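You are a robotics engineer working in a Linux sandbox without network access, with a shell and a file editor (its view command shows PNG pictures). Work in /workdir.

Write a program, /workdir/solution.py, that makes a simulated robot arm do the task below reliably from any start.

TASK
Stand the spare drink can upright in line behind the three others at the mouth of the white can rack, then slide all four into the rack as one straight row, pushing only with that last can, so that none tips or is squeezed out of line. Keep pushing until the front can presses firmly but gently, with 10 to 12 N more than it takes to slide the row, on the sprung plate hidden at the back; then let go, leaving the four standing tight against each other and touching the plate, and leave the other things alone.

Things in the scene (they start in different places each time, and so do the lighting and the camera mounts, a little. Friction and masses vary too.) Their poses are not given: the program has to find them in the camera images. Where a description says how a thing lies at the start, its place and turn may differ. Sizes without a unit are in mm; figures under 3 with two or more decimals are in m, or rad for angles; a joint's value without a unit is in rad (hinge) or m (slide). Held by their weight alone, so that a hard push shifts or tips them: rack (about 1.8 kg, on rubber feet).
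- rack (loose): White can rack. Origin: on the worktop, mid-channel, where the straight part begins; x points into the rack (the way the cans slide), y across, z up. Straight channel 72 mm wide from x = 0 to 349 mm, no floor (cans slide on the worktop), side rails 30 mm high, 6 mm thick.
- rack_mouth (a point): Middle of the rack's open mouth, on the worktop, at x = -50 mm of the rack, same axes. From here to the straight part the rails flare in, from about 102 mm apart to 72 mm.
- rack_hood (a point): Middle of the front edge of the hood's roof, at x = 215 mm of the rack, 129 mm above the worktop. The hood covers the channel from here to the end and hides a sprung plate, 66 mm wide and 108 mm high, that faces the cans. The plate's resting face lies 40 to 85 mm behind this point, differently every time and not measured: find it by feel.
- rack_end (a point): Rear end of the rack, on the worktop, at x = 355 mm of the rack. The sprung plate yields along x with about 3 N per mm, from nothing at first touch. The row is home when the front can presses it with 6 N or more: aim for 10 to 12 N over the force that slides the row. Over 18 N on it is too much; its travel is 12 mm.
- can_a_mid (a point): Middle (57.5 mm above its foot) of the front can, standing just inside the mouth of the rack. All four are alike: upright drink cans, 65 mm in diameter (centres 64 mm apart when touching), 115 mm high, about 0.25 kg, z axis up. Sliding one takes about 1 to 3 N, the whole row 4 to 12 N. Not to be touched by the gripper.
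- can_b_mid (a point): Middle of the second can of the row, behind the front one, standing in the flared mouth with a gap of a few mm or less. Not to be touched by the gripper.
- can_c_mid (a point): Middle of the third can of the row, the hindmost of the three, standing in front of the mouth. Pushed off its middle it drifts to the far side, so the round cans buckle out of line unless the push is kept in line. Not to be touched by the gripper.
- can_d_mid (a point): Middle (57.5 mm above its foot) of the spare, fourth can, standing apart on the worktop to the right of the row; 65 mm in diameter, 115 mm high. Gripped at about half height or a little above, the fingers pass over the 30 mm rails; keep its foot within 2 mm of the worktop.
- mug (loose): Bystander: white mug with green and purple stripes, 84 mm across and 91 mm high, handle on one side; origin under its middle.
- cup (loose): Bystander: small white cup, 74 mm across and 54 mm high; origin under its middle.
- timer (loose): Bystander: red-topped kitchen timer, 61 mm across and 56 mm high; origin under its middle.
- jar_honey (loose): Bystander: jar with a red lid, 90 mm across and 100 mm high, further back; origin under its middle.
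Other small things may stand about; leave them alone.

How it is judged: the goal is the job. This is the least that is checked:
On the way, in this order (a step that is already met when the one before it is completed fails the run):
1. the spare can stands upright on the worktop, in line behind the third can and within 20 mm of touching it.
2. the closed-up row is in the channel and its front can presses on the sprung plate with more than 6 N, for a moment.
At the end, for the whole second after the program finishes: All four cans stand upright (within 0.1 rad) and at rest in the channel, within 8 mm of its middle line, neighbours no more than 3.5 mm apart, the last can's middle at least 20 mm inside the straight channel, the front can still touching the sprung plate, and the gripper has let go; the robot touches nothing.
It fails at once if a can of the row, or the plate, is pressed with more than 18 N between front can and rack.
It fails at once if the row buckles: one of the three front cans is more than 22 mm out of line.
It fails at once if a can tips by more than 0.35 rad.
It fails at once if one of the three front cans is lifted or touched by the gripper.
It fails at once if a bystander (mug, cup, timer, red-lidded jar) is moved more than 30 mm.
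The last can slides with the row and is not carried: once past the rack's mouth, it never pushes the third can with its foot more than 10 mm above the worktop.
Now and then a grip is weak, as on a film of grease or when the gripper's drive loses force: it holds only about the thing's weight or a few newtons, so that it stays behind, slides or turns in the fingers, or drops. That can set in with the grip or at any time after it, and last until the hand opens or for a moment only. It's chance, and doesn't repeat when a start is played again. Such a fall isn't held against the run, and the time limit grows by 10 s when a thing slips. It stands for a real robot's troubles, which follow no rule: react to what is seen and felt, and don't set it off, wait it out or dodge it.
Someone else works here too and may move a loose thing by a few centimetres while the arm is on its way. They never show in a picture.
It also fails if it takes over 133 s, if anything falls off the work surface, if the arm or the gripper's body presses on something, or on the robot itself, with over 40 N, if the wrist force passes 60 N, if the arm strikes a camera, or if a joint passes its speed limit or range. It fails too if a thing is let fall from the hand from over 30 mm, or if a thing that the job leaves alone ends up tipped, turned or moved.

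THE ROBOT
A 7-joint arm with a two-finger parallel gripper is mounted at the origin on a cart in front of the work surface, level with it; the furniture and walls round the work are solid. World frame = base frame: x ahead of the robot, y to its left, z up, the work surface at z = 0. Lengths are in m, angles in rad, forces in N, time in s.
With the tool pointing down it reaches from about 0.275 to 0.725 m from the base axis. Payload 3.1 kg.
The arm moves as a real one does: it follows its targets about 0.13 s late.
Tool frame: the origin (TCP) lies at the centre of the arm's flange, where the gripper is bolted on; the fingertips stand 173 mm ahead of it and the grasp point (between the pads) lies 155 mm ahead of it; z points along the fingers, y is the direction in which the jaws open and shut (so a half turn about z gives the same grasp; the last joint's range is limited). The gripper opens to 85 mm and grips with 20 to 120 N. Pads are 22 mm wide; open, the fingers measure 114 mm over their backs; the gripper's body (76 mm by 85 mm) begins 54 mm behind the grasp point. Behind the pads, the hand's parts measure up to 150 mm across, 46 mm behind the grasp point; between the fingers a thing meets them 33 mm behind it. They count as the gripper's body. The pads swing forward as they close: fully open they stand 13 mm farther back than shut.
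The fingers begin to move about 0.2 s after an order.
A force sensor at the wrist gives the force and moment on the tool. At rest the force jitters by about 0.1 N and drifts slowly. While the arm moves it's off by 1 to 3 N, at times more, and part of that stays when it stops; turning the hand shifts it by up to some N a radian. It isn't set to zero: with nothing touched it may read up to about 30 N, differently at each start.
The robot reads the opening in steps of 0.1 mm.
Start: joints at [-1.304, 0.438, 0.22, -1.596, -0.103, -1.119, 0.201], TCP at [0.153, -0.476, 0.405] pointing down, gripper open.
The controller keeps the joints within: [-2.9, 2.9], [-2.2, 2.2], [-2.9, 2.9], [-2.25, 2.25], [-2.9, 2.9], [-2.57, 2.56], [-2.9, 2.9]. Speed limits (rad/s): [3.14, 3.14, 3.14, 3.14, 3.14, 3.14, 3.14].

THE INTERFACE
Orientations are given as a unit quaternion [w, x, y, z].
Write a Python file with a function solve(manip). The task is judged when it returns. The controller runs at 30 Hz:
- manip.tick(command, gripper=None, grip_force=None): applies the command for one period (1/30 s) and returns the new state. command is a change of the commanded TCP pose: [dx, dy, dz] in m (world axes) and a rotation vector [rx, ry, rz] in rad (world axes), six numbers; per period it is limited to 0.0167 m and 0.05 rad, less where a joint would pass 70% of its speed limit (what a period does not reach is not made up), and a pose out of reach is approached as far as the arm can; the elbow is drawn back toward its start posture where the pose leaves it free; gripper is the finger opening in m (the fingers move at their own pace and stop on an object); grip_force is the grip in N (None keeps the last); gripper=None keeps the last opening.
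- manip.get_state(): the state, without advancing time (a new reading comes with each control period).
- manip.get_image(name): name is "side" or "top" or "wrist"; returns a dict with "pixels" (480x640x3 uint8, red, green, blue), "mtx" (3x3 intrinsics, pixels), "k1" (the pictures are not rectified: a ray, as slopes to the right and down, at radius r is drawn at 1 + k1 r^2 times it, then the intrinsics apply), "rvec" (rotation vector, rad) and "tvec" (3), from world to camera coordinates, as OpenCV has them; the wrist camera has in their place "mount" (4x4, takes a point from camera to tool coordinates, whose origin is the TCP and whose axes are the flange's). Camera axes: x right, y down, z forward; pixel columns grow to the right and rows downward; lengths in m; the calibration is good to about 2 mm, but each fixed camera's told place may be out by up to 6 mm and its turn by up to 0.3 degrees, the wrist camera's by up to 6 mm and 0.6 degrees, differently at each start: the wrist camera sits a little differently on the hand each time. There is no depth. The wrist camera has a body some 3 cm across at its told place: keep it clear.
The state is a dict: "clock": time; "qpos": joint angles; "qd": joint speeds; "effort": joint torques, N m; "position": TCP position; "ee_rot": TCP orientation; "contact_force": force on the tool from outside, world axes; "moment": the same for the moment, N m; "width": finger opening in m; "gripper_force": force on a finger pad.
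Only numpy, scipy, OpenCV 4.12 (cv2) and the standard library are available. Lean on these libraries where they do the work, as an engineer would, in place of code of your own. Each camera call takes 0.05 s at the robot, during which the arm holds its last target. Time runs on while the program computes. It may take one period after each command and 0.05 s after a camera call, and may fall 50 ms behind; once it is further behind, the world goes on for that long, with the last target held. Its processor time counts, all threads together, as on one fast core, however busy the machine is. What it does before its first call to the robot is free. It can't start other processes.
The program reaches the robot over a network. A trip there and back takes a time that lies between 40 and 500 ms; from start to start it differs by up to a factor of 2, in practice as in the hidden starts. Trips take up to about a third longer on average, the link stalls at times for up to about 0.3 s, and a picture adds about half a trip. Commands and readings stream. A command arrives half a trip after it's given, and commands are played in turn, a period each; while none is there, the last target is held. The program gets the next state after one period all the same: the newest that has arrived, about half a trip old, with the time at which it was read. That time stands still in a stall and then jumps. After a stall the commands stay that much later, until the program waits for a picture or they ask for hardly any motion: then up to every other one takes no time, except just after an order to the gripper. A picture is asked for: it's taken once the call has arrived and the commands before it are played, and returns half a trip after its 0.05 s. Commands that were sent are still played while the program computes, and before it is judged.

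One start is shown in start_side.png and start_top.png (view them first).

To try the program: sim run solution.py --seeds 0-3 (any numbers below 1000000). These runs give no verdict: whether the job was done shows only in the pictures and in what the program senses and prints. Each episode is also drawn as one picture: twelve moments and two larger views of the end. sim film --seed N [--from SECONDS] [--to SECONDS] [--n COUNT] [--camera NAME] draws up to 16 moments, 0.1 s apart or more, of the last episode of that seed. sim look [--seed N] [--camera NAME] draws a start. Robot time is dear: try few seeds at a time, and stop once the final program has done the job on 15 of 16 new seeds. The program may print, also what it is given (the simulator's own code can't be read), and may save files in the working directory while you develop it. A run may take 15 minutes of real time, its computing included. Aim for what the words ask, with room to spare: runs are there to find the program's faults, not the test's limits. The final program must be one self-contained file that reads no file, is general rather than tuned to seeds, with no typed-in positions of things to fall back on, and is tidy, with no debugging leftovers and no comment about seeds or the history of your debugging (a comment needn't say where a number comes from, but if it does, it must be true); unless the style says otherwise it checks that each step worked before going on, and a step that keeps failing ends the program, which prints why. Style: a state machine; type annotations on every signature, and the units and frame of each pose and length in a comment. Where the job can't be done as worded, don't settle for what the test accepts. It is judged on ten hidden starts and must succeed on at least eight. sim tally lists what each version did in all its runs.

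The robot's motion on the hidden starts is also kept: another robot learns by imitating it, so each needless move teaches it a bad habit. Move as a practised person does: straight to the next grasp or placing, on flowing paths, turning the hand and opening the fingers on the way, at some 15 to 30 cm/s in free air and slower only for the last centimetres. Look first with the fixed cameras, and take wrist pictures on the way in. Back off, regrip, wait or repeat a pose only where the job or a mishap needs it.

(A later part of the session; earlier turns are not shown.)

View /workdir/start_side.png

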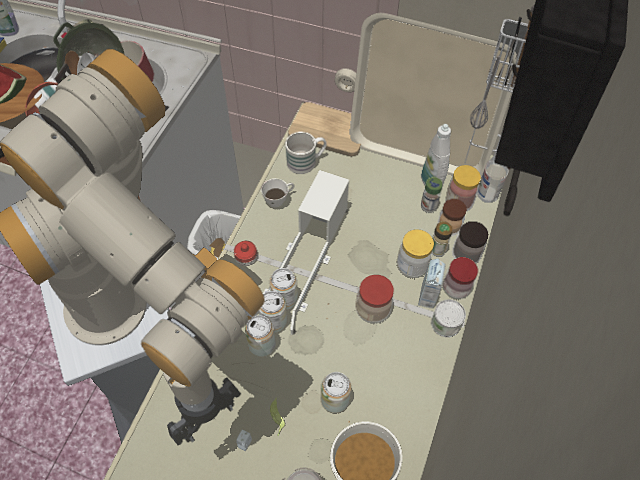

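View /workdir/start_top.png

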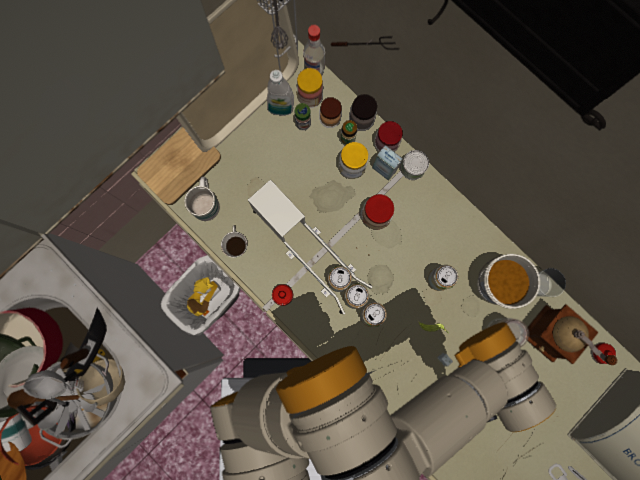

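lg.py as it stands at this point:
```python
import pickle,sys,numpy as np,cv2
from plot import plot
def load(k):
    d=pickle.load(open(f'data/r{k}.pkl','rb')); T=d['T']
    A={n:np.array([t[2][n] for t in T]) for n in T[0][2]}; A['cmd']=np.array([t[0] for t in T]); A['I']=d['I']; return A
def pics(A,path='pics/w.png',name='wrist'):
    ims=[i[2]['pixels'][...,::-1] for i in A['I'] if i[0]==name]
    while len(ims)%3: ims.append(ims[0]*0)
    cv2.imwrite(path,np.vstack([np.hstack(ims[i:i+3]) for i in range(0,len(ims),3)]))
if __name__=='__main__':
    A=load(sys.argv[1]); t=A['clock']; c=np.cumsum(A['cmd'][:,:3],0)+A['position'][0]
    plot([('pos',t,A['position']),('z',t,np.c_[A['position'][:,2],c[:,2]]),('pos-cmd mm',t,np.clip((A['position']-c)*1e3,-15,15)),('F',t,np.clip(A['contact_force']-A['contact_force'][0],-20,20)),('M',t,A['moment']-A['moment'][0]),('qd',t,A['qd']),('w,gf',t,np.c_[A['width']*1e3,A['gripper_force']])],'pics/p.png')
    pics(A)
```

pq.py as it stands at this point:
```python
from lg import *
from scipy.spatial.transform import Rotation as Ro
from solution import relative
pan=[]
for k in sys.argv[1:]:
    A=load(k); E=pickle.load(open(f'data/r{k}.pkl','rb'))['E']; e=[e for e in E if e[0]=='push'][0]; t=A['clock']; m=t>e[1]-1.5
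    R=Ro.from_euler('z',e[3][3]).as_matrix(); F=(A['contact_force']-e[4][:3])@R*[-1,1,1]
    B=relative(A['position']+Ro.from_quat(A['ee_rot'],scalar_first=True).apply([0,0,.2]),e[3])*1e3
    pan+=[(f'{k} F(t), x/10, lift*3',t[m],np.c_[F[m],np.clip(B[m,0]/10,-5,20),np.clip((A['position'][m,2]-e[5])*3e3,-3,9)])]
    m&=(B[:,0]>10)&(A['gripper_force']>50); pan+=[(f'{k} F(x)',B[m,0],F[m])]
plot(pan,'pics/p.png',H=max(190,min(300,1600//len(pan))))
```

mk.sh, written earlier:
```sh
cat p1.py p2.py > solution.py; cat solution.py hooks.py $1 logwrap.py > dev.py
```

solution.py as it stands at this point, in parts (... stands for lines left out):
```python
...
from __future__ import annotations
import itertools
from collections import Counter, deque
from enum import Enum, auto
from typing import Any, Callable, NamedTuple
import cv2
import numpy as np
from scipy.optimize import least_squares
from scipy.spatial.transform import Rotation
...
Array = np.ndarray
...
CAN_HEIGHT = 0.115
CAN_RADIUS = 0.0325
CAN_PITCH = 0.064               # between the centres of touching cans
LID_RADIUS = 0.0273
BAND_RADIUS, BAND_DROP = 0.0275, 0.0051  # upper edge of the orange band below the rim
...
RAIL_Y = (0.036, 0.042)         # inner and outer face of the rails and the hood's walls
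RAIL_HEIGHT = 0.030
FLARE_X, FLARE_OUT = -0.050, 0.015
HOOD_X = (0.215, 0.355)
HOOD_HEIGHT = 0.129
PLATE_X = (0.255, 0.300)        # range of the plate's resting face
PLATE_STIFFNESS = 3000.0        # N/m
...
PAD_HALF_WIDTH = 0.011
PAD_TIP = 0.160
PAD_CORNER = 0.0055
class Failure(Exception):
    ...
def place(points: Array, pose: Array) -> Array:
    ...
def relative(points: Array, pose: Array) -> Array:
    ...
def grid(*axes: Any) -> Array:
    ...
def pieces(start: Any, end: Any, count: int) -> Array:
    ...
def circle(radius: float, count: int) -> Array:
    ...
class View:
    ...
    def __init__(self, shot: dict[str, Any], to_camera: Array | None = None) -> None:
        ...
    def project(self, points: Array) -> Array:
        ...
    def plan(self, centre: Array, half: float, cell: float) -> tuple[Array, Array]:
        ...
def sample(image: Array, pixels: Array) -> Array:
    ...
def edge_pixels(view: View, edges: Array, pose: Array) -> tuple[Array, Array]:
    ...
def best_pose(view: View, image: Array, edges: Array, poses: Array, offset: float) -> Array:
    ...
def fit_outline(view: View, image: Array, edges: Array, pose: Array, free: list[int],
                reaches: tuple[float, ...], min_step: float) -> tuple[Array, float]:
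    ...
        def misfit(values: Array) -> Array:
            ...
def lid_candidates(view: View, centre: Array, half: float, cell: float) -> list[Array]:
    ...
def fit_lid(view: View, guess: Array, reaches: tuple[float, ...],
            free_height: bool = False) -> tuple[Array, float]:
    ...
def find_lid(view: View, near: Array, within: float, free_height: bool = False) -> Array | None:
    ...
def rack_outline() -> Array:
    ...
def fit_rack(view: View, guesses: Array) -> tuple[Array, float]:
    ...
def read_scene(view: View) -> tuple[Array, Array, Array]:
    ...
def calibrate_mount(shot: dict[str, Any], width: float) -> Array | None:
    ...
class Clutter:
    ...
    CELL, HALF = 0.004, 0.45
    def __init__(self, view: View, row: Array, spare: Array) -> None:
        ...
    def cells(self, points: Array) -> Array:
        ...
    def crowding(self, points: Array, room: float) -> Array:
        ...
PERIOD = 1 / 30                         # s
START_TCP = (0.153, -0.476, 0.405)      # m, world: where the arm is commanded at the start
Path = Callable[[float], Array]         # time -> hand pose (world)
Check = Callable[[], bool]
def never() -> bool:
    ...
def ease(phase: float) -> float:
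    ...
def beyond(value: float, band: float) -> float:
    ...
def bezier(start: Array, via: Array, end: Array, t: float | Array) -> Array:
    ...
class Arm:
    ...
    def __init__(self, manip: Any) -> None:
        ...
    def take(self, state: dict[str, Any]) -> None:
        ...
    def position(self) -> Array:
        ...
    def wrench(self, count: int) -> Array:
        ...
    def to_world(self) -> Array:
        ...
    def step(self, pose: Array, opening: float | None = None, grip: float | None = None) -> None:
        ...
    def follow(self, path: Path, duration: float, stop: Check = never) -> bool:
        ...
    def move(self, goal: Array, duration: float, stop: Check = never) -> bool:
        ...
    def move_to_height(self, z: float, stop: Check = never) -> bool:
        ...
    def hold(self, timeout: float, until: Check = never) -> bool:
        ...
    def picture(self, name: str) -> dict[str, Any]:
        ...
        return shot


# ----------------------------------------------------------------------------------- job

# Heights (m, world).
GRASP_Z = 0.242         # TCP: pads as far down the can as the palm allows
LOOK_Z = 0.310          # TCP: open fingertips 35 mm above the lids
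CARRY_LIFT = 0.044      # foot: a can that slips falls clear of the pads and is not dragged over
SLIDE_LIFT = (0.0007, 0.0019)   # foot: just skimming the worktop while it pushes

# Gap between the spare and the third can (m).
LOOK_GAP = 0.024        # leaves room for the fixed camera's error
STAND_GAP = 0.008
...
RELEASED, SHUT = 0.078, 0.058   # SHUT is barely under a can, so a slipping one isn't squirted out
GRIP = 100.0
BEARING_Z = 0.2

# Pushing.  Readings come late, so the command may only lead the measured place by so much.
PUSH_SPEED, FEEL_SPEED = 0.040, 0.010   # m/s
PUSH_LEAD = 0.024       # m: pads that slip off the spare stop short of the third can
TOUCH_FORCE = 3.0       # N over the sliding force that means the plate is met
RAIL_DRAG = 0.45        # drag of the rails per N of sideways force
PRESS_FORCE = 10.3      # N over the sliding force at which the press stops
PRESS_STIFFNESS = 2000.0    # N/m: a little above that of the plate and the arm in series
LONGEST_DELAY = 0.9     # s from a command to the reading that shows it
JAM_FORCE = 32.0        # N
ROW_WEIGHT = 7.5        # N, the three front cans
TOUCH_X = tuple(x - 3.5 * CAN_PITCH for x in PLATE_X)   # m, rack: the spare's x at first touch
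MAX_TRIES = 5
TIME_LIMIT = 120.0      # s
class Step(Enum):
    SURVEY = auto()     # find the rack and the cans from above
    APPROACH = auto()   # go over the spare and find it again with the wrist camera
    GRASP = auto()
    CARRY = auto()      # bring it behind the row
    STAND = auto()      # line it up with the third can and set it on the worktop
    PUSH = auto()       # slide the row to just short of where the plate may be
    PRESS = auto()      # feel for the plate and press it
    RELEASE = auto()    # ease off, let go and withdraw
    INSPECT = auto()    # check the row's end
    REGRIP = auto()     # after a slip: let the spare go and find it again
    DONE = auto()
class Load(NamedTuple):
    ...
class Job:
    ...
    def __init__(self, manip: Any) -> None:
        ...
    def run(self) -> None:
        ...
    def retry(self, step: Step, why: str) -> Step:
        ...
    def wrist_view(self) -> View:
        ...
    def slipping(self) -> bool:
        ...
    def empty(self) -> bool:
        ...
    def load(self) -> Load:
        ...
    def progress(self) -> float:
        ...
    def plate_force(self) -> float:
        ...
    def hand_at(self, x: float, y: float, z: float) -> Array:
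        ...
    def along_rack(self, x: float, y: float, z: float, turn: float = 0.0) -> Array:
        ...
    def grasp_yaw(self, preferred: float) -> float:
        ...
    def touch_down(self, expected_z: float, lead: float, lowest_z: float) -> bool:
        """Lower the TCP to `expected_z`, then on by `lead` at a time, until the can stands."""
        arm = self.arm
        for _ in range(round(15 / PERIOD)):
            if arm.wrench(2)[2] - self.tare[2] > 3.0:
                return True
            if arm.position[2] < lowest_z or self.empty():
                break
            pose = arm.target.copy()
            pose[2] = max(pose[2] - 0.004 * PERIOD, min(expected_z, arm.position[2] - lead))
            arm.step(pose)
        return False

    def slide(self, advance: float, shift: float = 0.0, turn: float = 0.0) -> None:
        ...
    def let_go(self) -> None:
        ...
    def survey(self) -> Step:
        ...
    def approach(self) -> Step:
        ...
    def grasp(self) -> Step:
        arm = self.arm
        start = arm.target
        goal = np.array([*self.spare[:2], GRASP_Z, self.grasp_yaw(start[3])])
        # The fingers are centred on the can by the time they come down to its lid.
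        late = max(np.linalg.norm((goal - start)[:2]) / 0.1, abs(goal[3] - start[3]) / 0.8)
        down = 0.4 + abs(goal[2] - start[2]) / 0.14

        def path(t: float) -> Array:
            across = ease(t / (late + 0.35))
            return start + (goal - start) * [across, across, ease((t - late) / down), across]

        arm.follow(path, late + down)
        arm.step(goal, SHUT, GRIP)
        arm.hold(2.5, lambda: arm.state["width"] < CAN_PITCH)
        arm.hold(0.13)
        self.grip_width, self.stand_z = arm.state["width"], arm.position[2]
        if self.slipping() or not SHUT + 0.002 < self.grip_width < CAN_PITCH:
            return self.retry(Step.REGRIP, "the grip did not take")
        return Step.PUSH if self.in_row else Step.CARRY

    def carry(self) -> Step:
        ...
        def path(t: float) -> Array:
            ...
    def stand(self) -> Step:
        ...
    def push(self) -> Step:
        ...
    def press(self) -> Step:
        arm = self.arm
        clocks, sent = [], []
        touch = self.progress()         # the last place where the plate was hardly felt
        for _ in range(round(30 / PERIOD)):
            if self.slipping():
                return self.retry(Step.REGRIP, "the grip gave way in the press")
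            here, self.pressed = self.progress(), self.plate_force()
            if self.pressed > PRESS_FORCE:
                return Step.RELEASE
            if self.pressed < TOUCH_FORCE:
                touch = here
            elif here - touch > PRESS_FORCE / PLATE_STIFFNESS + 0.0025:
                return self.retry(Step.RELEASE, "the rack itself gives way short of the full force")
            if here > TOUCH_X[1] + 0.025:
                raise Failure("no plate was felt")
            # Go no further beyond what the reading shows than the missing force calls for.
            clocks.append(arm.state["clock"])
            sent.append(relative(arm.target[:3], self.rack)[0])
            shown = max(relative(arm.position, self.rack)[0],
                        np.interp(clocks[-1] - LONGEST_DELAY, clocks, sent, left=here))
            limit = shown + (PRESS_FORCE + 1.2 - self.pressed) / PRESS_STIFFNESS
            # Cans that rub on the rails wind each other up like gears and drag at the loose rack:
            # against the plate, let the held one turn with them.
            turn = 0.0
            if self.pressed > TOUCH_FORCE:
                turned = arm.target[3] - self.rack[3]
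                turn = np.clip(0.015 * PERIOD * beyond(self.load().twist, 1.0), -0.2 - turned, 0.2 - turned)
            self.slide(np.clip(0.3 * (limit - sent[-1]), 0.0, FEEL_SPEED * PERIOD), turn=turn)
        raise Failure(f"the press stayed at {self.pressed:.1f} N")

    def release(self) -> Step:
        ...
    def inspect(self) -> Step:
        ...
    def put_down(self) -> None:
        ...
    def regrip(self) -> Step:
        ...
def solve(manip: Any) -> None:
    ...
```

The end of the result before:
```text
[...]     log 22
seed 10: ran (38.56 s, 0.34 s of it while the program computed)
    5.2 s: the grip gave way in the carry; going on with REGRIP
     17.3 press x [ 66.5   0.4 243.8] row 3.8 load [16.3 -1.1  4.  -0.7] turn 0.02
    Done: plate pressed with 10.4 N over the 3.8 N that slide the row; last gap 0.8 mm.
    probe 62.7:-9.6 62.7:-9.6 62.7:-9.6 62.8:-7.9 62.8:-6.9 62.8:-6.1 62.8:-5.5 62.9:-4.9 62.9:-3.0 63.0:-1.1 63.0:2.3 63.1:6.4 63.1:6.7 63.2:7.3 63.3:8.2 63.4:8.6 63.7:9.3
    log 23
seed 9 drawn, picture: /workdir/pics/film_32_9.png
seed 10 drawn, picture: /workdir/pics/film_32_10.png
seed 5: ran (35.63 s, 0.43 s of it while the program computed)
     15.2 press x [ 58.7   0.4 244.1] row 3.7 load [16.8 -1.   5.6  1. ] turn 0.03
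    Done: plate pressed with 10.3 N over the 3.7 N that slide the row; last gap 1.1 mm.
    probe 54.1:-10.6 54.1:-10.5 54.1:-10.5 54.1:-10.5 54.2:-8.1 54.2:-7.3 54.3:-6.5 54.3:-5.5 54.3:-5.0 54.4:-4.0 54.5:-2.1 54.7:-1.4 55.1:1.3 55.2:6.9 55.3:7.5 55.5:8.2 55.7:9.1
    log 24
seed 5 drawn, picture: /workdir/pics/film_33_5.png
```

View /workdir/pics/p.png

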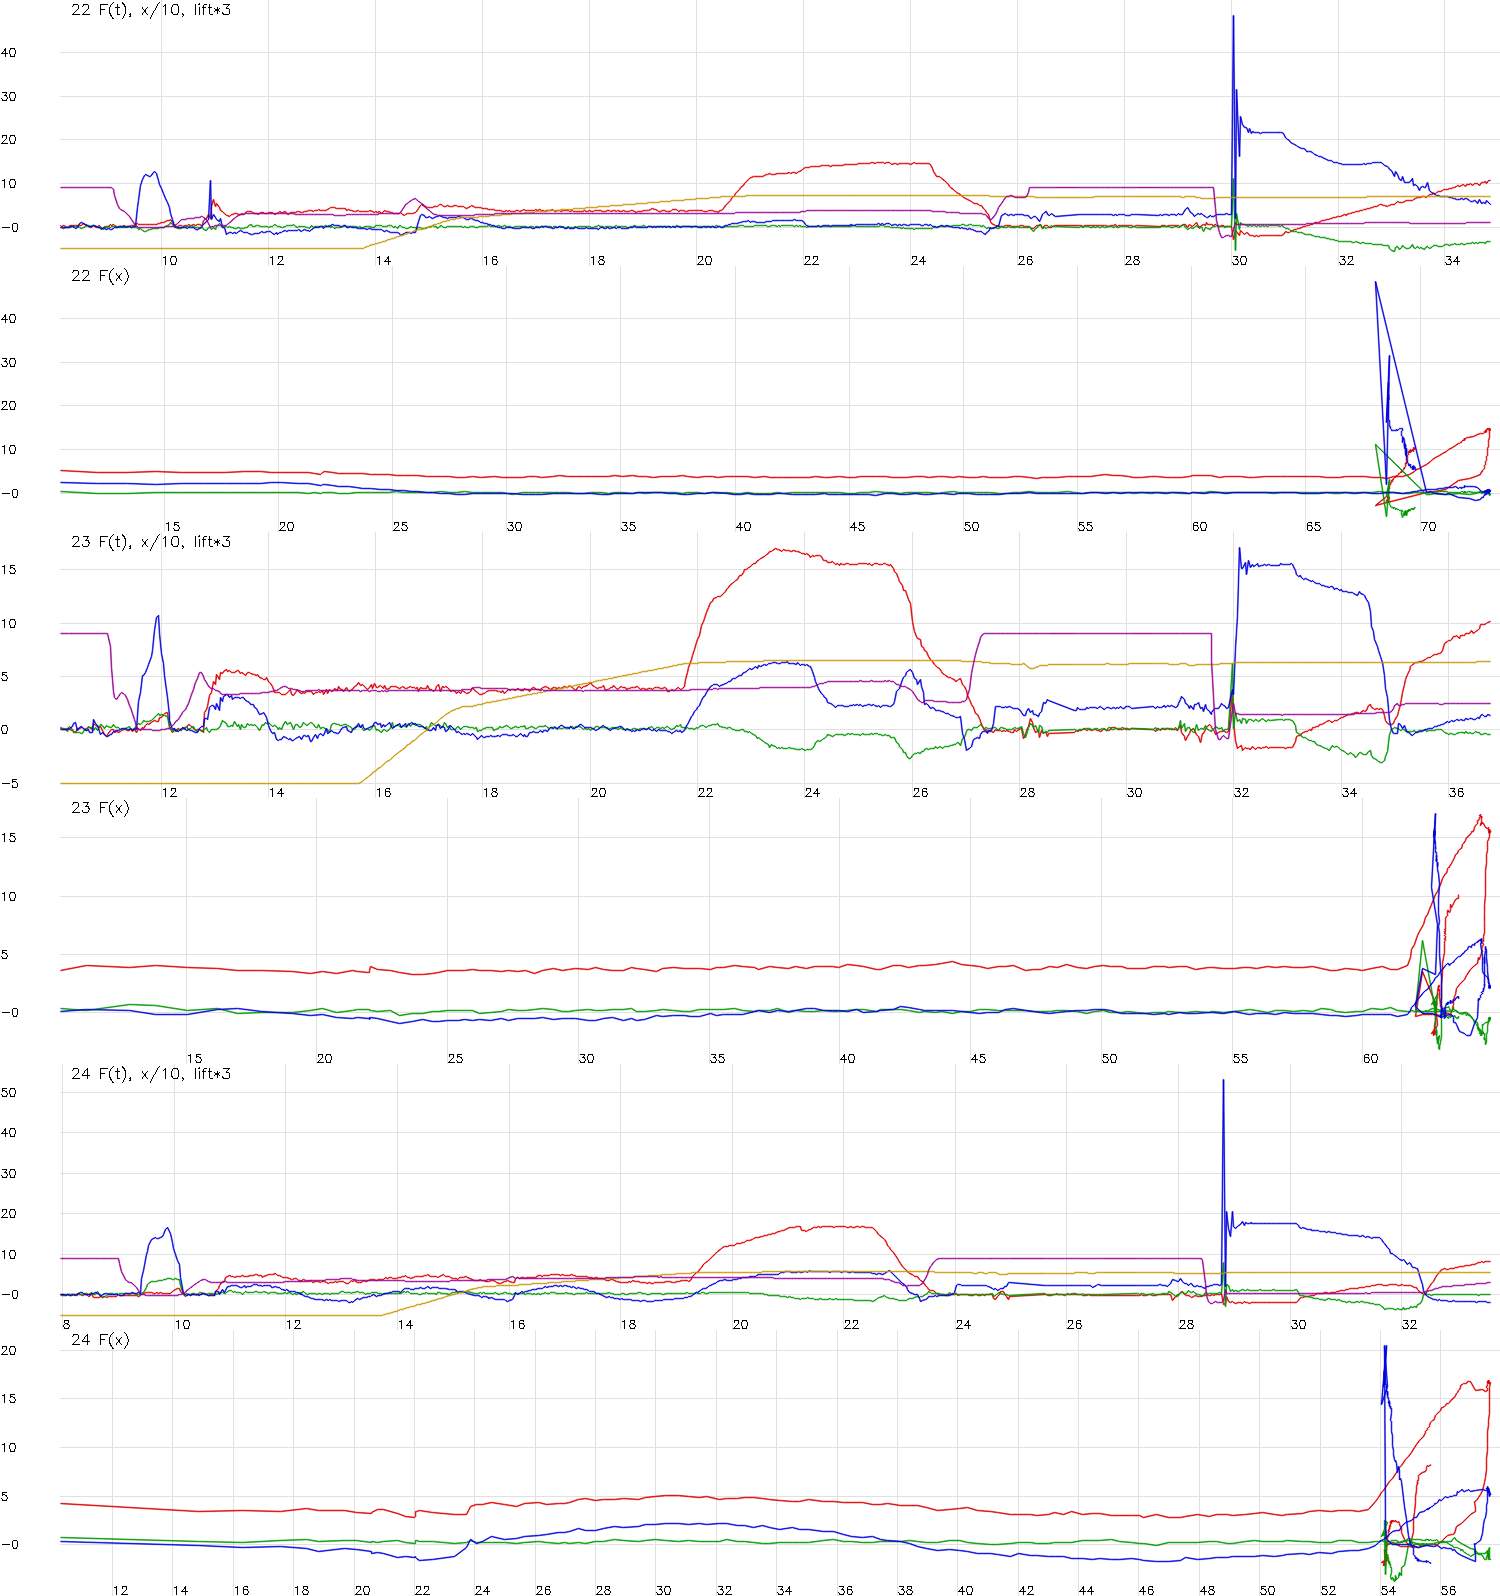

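```bash
cd /workdir; sim tally | tail -5; python3 - <<'E'
from lg import *
for k in range(7,25):
    A=load(k); g=A['gripper_force']>5; o=[]
    for i in np.nonzero(g[1:]&~g[:-1])[0]:
        f=A['contact_force'][i-1:i+8,2]-A['contact_force'][i-4,2]; o.append((round(A['width'][i-8]*1e3),round(f.max()),round(f[-1])))
    print(k,o,end='; ')
E
```

```text
version 8, dev.py: 3 runs, on seeds 0-2; peak wrist force 28 N, highest fall 0 mm, largest shift of a thing to be left alone 0 mm
version 9, dev.py: 2 runs, on seeds 1-2; peak wrist force 21 N, highest fall 0 mm, largest shift of a thing to be left alone 0 mm
version 10, dev.py: 6 runs, on seeds 5-10; peak wrist force 30 N, highest fall 0 mm, largest shift of a thing to be left alone 0 mm
version 11, dev.py: 3 runs, on seeds 5,9-10; peak wrist force 22 N, highest fall 1 mm, largest shift of a thing to be left alone 0 mm
The program as it stands hasn't run.
7 [(85, 43, 8)]; 8 [(85, 21, 8)]; 9 [(85, 27, 7)]; 10 [(85, 10, 7)]; 11 [(85, 27, 6)]; 12 [(85, 18, 7)]; 13 [(85, 10, 5), (78, 27, 5), (78, 24, 8)]; 14 [(85, 42, 6)]; 15 [(85, 10, 7)]; 16 [(85, 49, 11)]; 17 [(85, 16, 11)]; 18 [(85, 22, 9)]; 19 [(85, 40, 8), (78, 15, 10)]; 20 [(85, 16, 8)]; 21 [(85, 23, 8)]; 22 [(85, 16, 9), (78, 46, 20)]; 23 [(85, 23, 7), (78, 37, 5), (78, 15, 13)]; 24 [(85, 12, 11), (78, 51, 14)];
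```

```bash
cd /workdir; python3 - <<'E'
from lg import *
from scipy.spatial.transform import Rotation as Ro
for k,t0,t1 in ((19,7.5,11),(23,5,7)):
    A=load(k); t=A['clock']; last=None
    for i in np.nonzero((t>t0)&(t<t1))[0]:
        q=(round(A['width'][i]*1e3,1),round(A['gripper_force'][i]/15))
        if q!=last and q[0]<65: print(round(t[i],2),q[0],round(A['gripper_force'][i]),round(A['position'][i,2]*1e3,1),round(A['contact_force'][i,2],1),end=' | ')
        last=q
    print()
pan=[]
for k in (14,15,16,17,18,19,20,21):
    A=load(k); E=pickle.load(open(f'data/r{k}.pkl','rb'))['E']; e=[e for e in E if e[0]=='push'][0]; t=A['clock']; m=(t>e[1]+.5)&(A['gripper_force']>50)
    s=[i[3] for i in A['I'] if i[0]=='wrist' and i[3]['clock']<e[1]][-1]
    R=Ro.from_euler('z',e[3][3]).as_matrix(); F=(A['contact_force']-e[4][:3])@R*[-1,1,1]; M=(A['moment']-s['moment'])@R
    f=lambda x:np.convolve(x,np.ones(8)/8,'same')
    tau=f(M[:,1]-.155*F[:,0]); pan.append((f'{k} tau, tau/thrust*10',t[m],np.clip(np.c_[tau[m],10*tau[m]/np.maximum(f(F[:,0])[m],2)],-.2,1)))
plot(pan,'pics/p.png',H=150)
E
```

View /workdir/pics/p.png

```text
7.53 62.0 109 286.6 4.8 | 8.12 61.7 112 288.0 3.7 | 8.15 61.7 113 288.0 4.2 | 8.2 63.1 36 288.1 4.5 | 8.23 63.2 21 288.2 5.2 | 8.26 61.6 115 288.3 0.7 | 8.3 61.6 112 288.3 4.0 | 
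5.01 62.3 109 243.1 6.5 | 5.08 62.2 109 242.9 12.7 | 5.18 61.9 102 242.8 14.4 | 5.24 63.0 45 242.4 6.6 | 5.28 63.4 15 241.9 8.5 | 5.31 63.5 7 241.7 7.8 | 5.35 63.6 6 241.7 7.7 |
```

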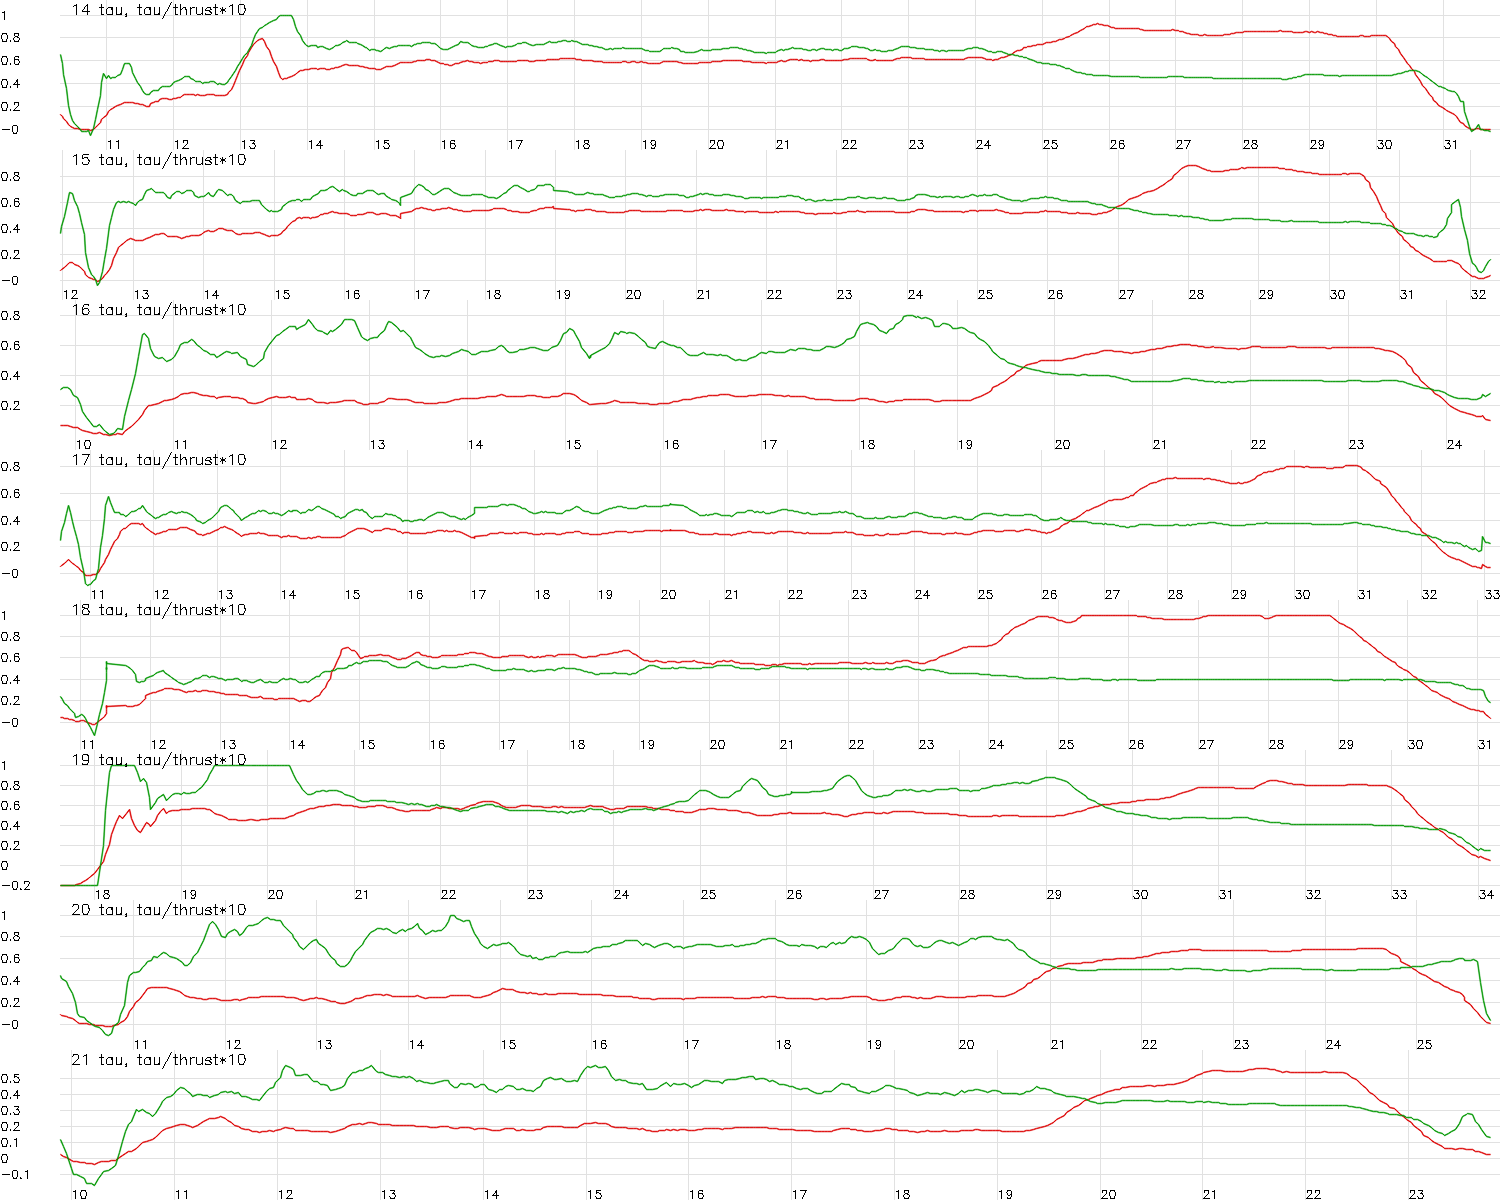

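```bash
cd /workdir; python3 - <<'E'
s=open('p2.py').read()
def rep(a,b):
    global s
    assert a in s,a
    s=s.replace(a,b)
rep('''            pose = arm.target.copy()
            pose[2] = max(pose[2] - 0.004 * PERIOD, min(expected_z, arm.position[2] - lead))
            arm.step(pose)
''','''            limit = np.clip(expected_z, arm.position[2] - 0.001, arm.position[2] - lead)
            arm.step(arm.target - [0.0, 0.0, np.clip(arm.target[2] - limit, 0.0, 0.004 * PERIOD), 0.0])
''')
rep('''"""Lower the TCP to `expected_z`, then on by `lead` at a time, until the can stands."""''','''"""Lower the TCP (world) until the can is felt to stand; False if not by `lowest_z`.

        The arm is stiff, so the command leads the reading by 1 mm at most, and by only `lead`
        below `expected_z`.
        """''')
rep('''        arm.step(goal, SHUT, GRIP)
''','''        opening = arm.state["width"]
        for rest in np.linspace(1.0, 0.0, 13)[1:]:      # the pads slow down as they meet the can
            arm.step(goal, SHUT + (opening - SHUT) * rest ** 2.5, GRIP)
''')
rep('''                return self.retry(Step.RELEASE, "the rack itself gives way short of the full force")
''','''                if self.pressed < HOME_FORCE:
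                    return self.retry(Step.REGRIP, "the pads slide under the plate's force")
                return self.retry(Step.RELEASE, "the rack itself gives way short of the full force")
''')
rep("RAIL_DRAG = ","HOME_FORCE = 7.0        # N on the plate that count as home if the rack holds no more\nRAIL_DRAG = ")
rep("LOOK_Z = 0.310          # TCP: open fingertips 35 mm","LOOK_Z = 0.300          # TCP: open fingertips 25 mm")
open('p2.py','w').write(s)
E
cat > inj.py <<'E'
# dev only: emulate a weak grip by cracking the fingers open
_step=Arm.step; _take=Arm.take; _J={}
_init=Job.__init__
def _i(self,m): _init(self,m); _J['job']=self; _J['todo']=list(PLAN)
Job.__init__=_i
def _s(self,pose,opening=None,grip=None):
    j=_J.get('job'); cur=_EV[-1][0] if _EV else ''
    if opening is not None: _J.pop('on',None); _J.pop('mask',None)
    if 'on' in _J:
        _J['on']-=1
        if _J['on']==0: opening=SHUT; _J.pop('on')
    elif _J['todo']:
        kind,n=_J['todo'][0]; fire=False
        if kind=='carry' and cur=='grasp' and not j.in_row: _J['c']=_J.get('c',0)+1; fire=_J['c']==38
        if kind=='push' and cur in('stand',): fire=j.progress()>-.07
        if kind=='push0' and cur in('stand',): fire=True
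        if kind=='press' and cur=='push': fire=j.pressed>6
        if fire:
            _J['todo'].pop(0); _J['on']=n; opening=.0655; _J['c']=0; print(self.state['clock'],'INJECT',kind)
            if kind[:4]=='push': _J['mask']=(self.target[:2].copy(),dict(self.state),.016 if kind=='push' else .024)
    _step(self,pose,opening,grip)
def _t(self,st):
    if 'mask' in _J and np.linalg.norm(st['position'][:2]-_J['mask'][0])<_J['mask'][2]+.006:
        st=dict(st,width=_J['mask'][1]['width'],gripper_force=100.)
    _take(self,st)
Arm.step=_s; Arm.take=_t
E
r(){ echo "PLAN=$2" | cat - inj.py > i2.py; sh mk.sh i2.py; sim run dev.py --seeds $1-$1 | grep -v drawn; }
r 11 "[('carry',999),('push',999)]"; r 12 "[('carry',3),('press',999)]"; r 13 "[('push0',999)]"
```

```text
seed 11: ran (19.87 s, 1.32 s of it while the program computed)
  peaks (forces smoothed over 0.04 s; joint_speed as a share of its limit): {'wrist_N': 10.32, 'joint_speed': 0.32}
  printed:
      0.0 survey rack [ 414.5 -289.9    0.    36.3] c [-104.6   -2.2] d [ -45.2 -169. ] r 0.659
      0.3 approach off [7.8 1.9] yaw 0.00 cal True err [-0.2 -0.2  0.4]
      3.2 grasp w 62.2 z 242.81
    6.2667 INJECT carry
    6.7 s: the grip gave way in the carry; going on with REGRIP
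      6.7 regrip 
    12.7 s: no upright can under the hand; going on with SURVEY
     11.8 approach off [-126.9  -13. ] yaw 0.00 cal True err [-2.6 -0.7  1. ]
    16.2 s: no rack with a row of three and a spare among 3 can lids; going on with SURVEY
    16.8 s: no rack with a row of three and a spare among 3 can lids; going on with SURVEY
    17.3 s: no rack with a row of three and a spare among 3 can lids; going on with SURVEY
    17.9 s: no rack with a row of three and a spare among 3 can lids; going on with SURVEY
    Stopped: step SURVEY did not lead on in 5 tries.
    log 25
1 run
seed 12: ran (40.58 s, 0.4 s of it while the program computed)
  peaks (forces smoothed over 0.04 s; joint_speed as a share of its limit): {'wrist_N': 23.38, 'joint_speed': 0.27}
  printed:
      0.0 survey rack [ 416.1 -215.     0.    38.8] c [-105.2   -1.8] d [ -72.  -117.8] r 0.559
      0.4 approach off [ 0.5 -3.3] yaw 0.00 cal True err [-0.1 -0.1 -0. ]
      3.8 grasp w 62.2 z 242.77
    6.9167 INJECT carry
    8.3 s: the can has shifted in the hand; going on with REGRIP
      7.5 stand off [0. 0.] z 242.77
      8.3 regrip 
     10.3 approach off [-153.    -8.4] yaw 0.00 cal True err [ 0.  -0.1  0.8]
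     11.4 grasp w 62.0 z 242.92
     14.8 stand off [-0.8 -6.2] z 243.12
     17.8 push max 7.7 at -74 sup 2.9 med [4.6 1.2 0.8]
    28.05 INJECT press
    28.7 s: the grip gave way in the press; going on with REGRIP
     24.1 press x [ 47.    0.2 244.5] row 3.4 load [9.7 1.3 2.9 1.6] turn 0.03
     28.7 regrip 
     30.2 grasp w 62.0 z 243.32
     31.6 push max 7.7 at -74 sup 2.9 med [4.7 1.2 1.9]
     31.8 press x [ 47.9   1.5 243.7] row 3.3 load [14.6  0.2  1.1  1.4] turn 0.00
    Done: plate pressed with 10.7 N over the 3.3 N that slide the row; last gap -0.4 mm.
    log 26
1 run
seed 13: ran (32.79 s, 0.33 s of it while the program computed)
  peaks (forces smoothed over 0.04 s; joint_speed as a share of its limit): {'wrist_N': 36.9, 'joint_speed': 0.27}; upsets: ['can_d was moved 32 mm at 2.0 s']
  printed:
      0.0 survey rack [ 456.8 -161.6    0.    40.5] c [-106.7   -0.2] d [-119.2 -221.1] r 0.652
      0.3 approach off [-21.6 -26.6] yaw 0.00 cal True err [-0.2 -0.2  0.3]
      3.4 grasp w 62.6 z 242.83
      7.6 stand off [-5.3 -2.6] z 242.98
    10.05 INJECT push0
    11.8 s: the grip gave way in the push; going on with REGRIP
     10.1 push max 3.9 at -150 sup 0.8 med [3.7 0.2 0.1]
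     11.8 regrip 
     12.8 grasp w 62.7 z 242.67
     14.1 push max 9.6 at -69 sup 4.8 med [4.8 0.5 1.7]
    26.8 s: the rack itself gives way short of the full force; going on with RELEASE
     19.0 press x [ 64.8   0.5 244.6] row 3.9 load [12.8  0.8 -0.4 -0.4] turn 0.05
    Done: plate pressed with 8.8 N over the 3.9 N that slide the row; last gap 0.4 mm.
    log 27
1 run
```

```bash
cd /workdir; sim film --seed 11 --from 6.3 --to 8.5 --n 12 --camera side; python3 chk.py 26 27; python3 pq.py 26 27; python3 -c "
from lg import *; pics(load(25))"
```

View /workdir/pics/part_0_11.png

View /workdir/pics/w.png

View /workdir/pics/p.png

```text
picture: /workdir/pics/part_1_11.png
26 hood end shift [1.5 0. ] yaw mrad 0 share 0.46 | flare y [1.7] 0.96 [44.5  4.5] [107.8  -1. ] None 
27 hood end shift [5.  0.1] yaw mrad 8 share 0.44 | flare y [-1.3] 0.46 [60.3  1.4] [124.5  -4. ] None
```

```text
The path /workdir/pics/part_0_11.png does not exist. Please provide a valid path.
```

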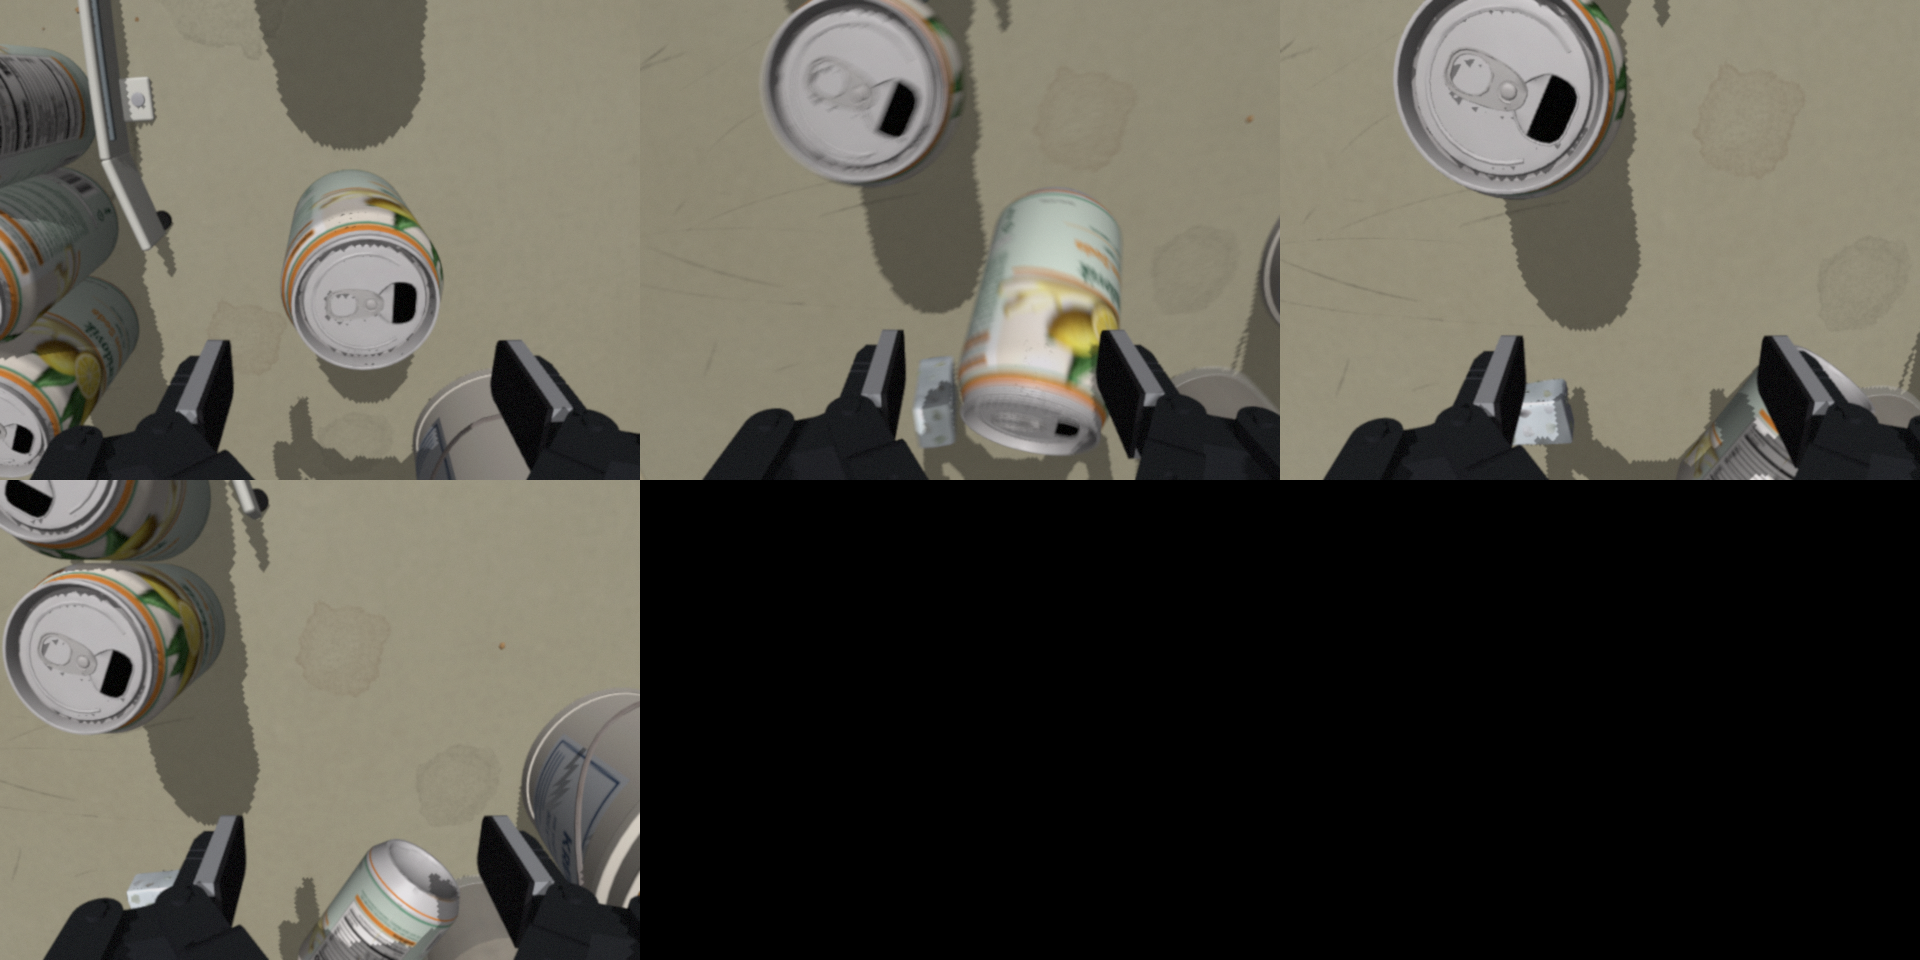

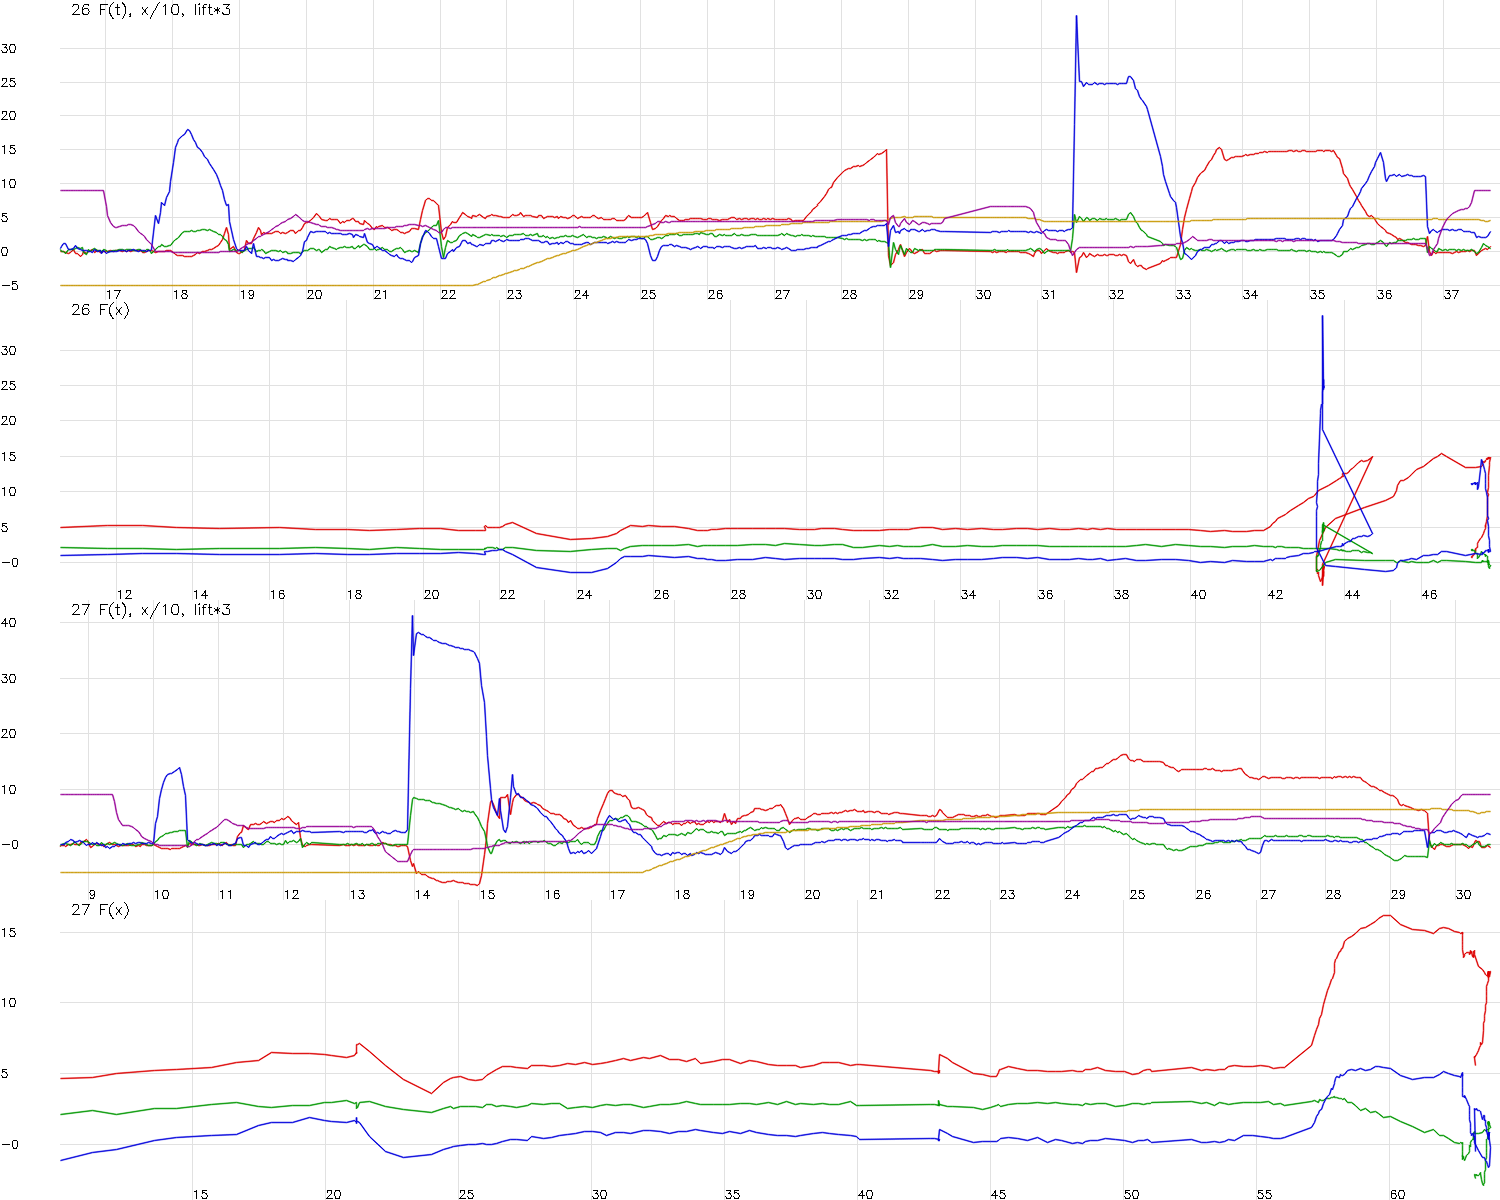

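```bash
cd /workdir; sim film --seed 11 --from 6.5 --to 7.6 --n 12 --camera wrist; python3 -c "
from lg import *
A=load(25); t=A['clock']; m=(t>6.2)&(t<7.4); v=np.gradient(A['position'][m],t[m],axis=0); np.set_printoptions(precision=2,suppress=True); print(np.c_[t[m],v,A['width'][m]*1e3][::2])"
```

View /workdir/pics/part_2_11.png

```text
picture: /workdir/pics/part_2_11.png
[[ 6.21 -0.16 -0.06  0.   62.02]
 [ 6.27 -0.17 -0.05  0.   62.02]
 [ 6.34 -0.18 -0.04  0.   62.02]
 [ 6.39 -0.2  -0.03  0.   62.02]
 [ 6.47 -0.21 -0.02  0.   62.02]
 [ 6.54 -0.22 -0.    0.   62.02]
 [ 6.6  -0.22  0.02  0.   62.02]
 [ 6.67 -0.22  0.04  0.   62.02]
 [ 6.74 -0.21  0.06  0.01 65.28]
 [ 6.81 -0.2   0.08  0.   65.55]
 [ 7.33 -0.01  0.01 -0.01 65.55]
 [ 7.39 -0.01  0.   -0.01 65.55]]
```

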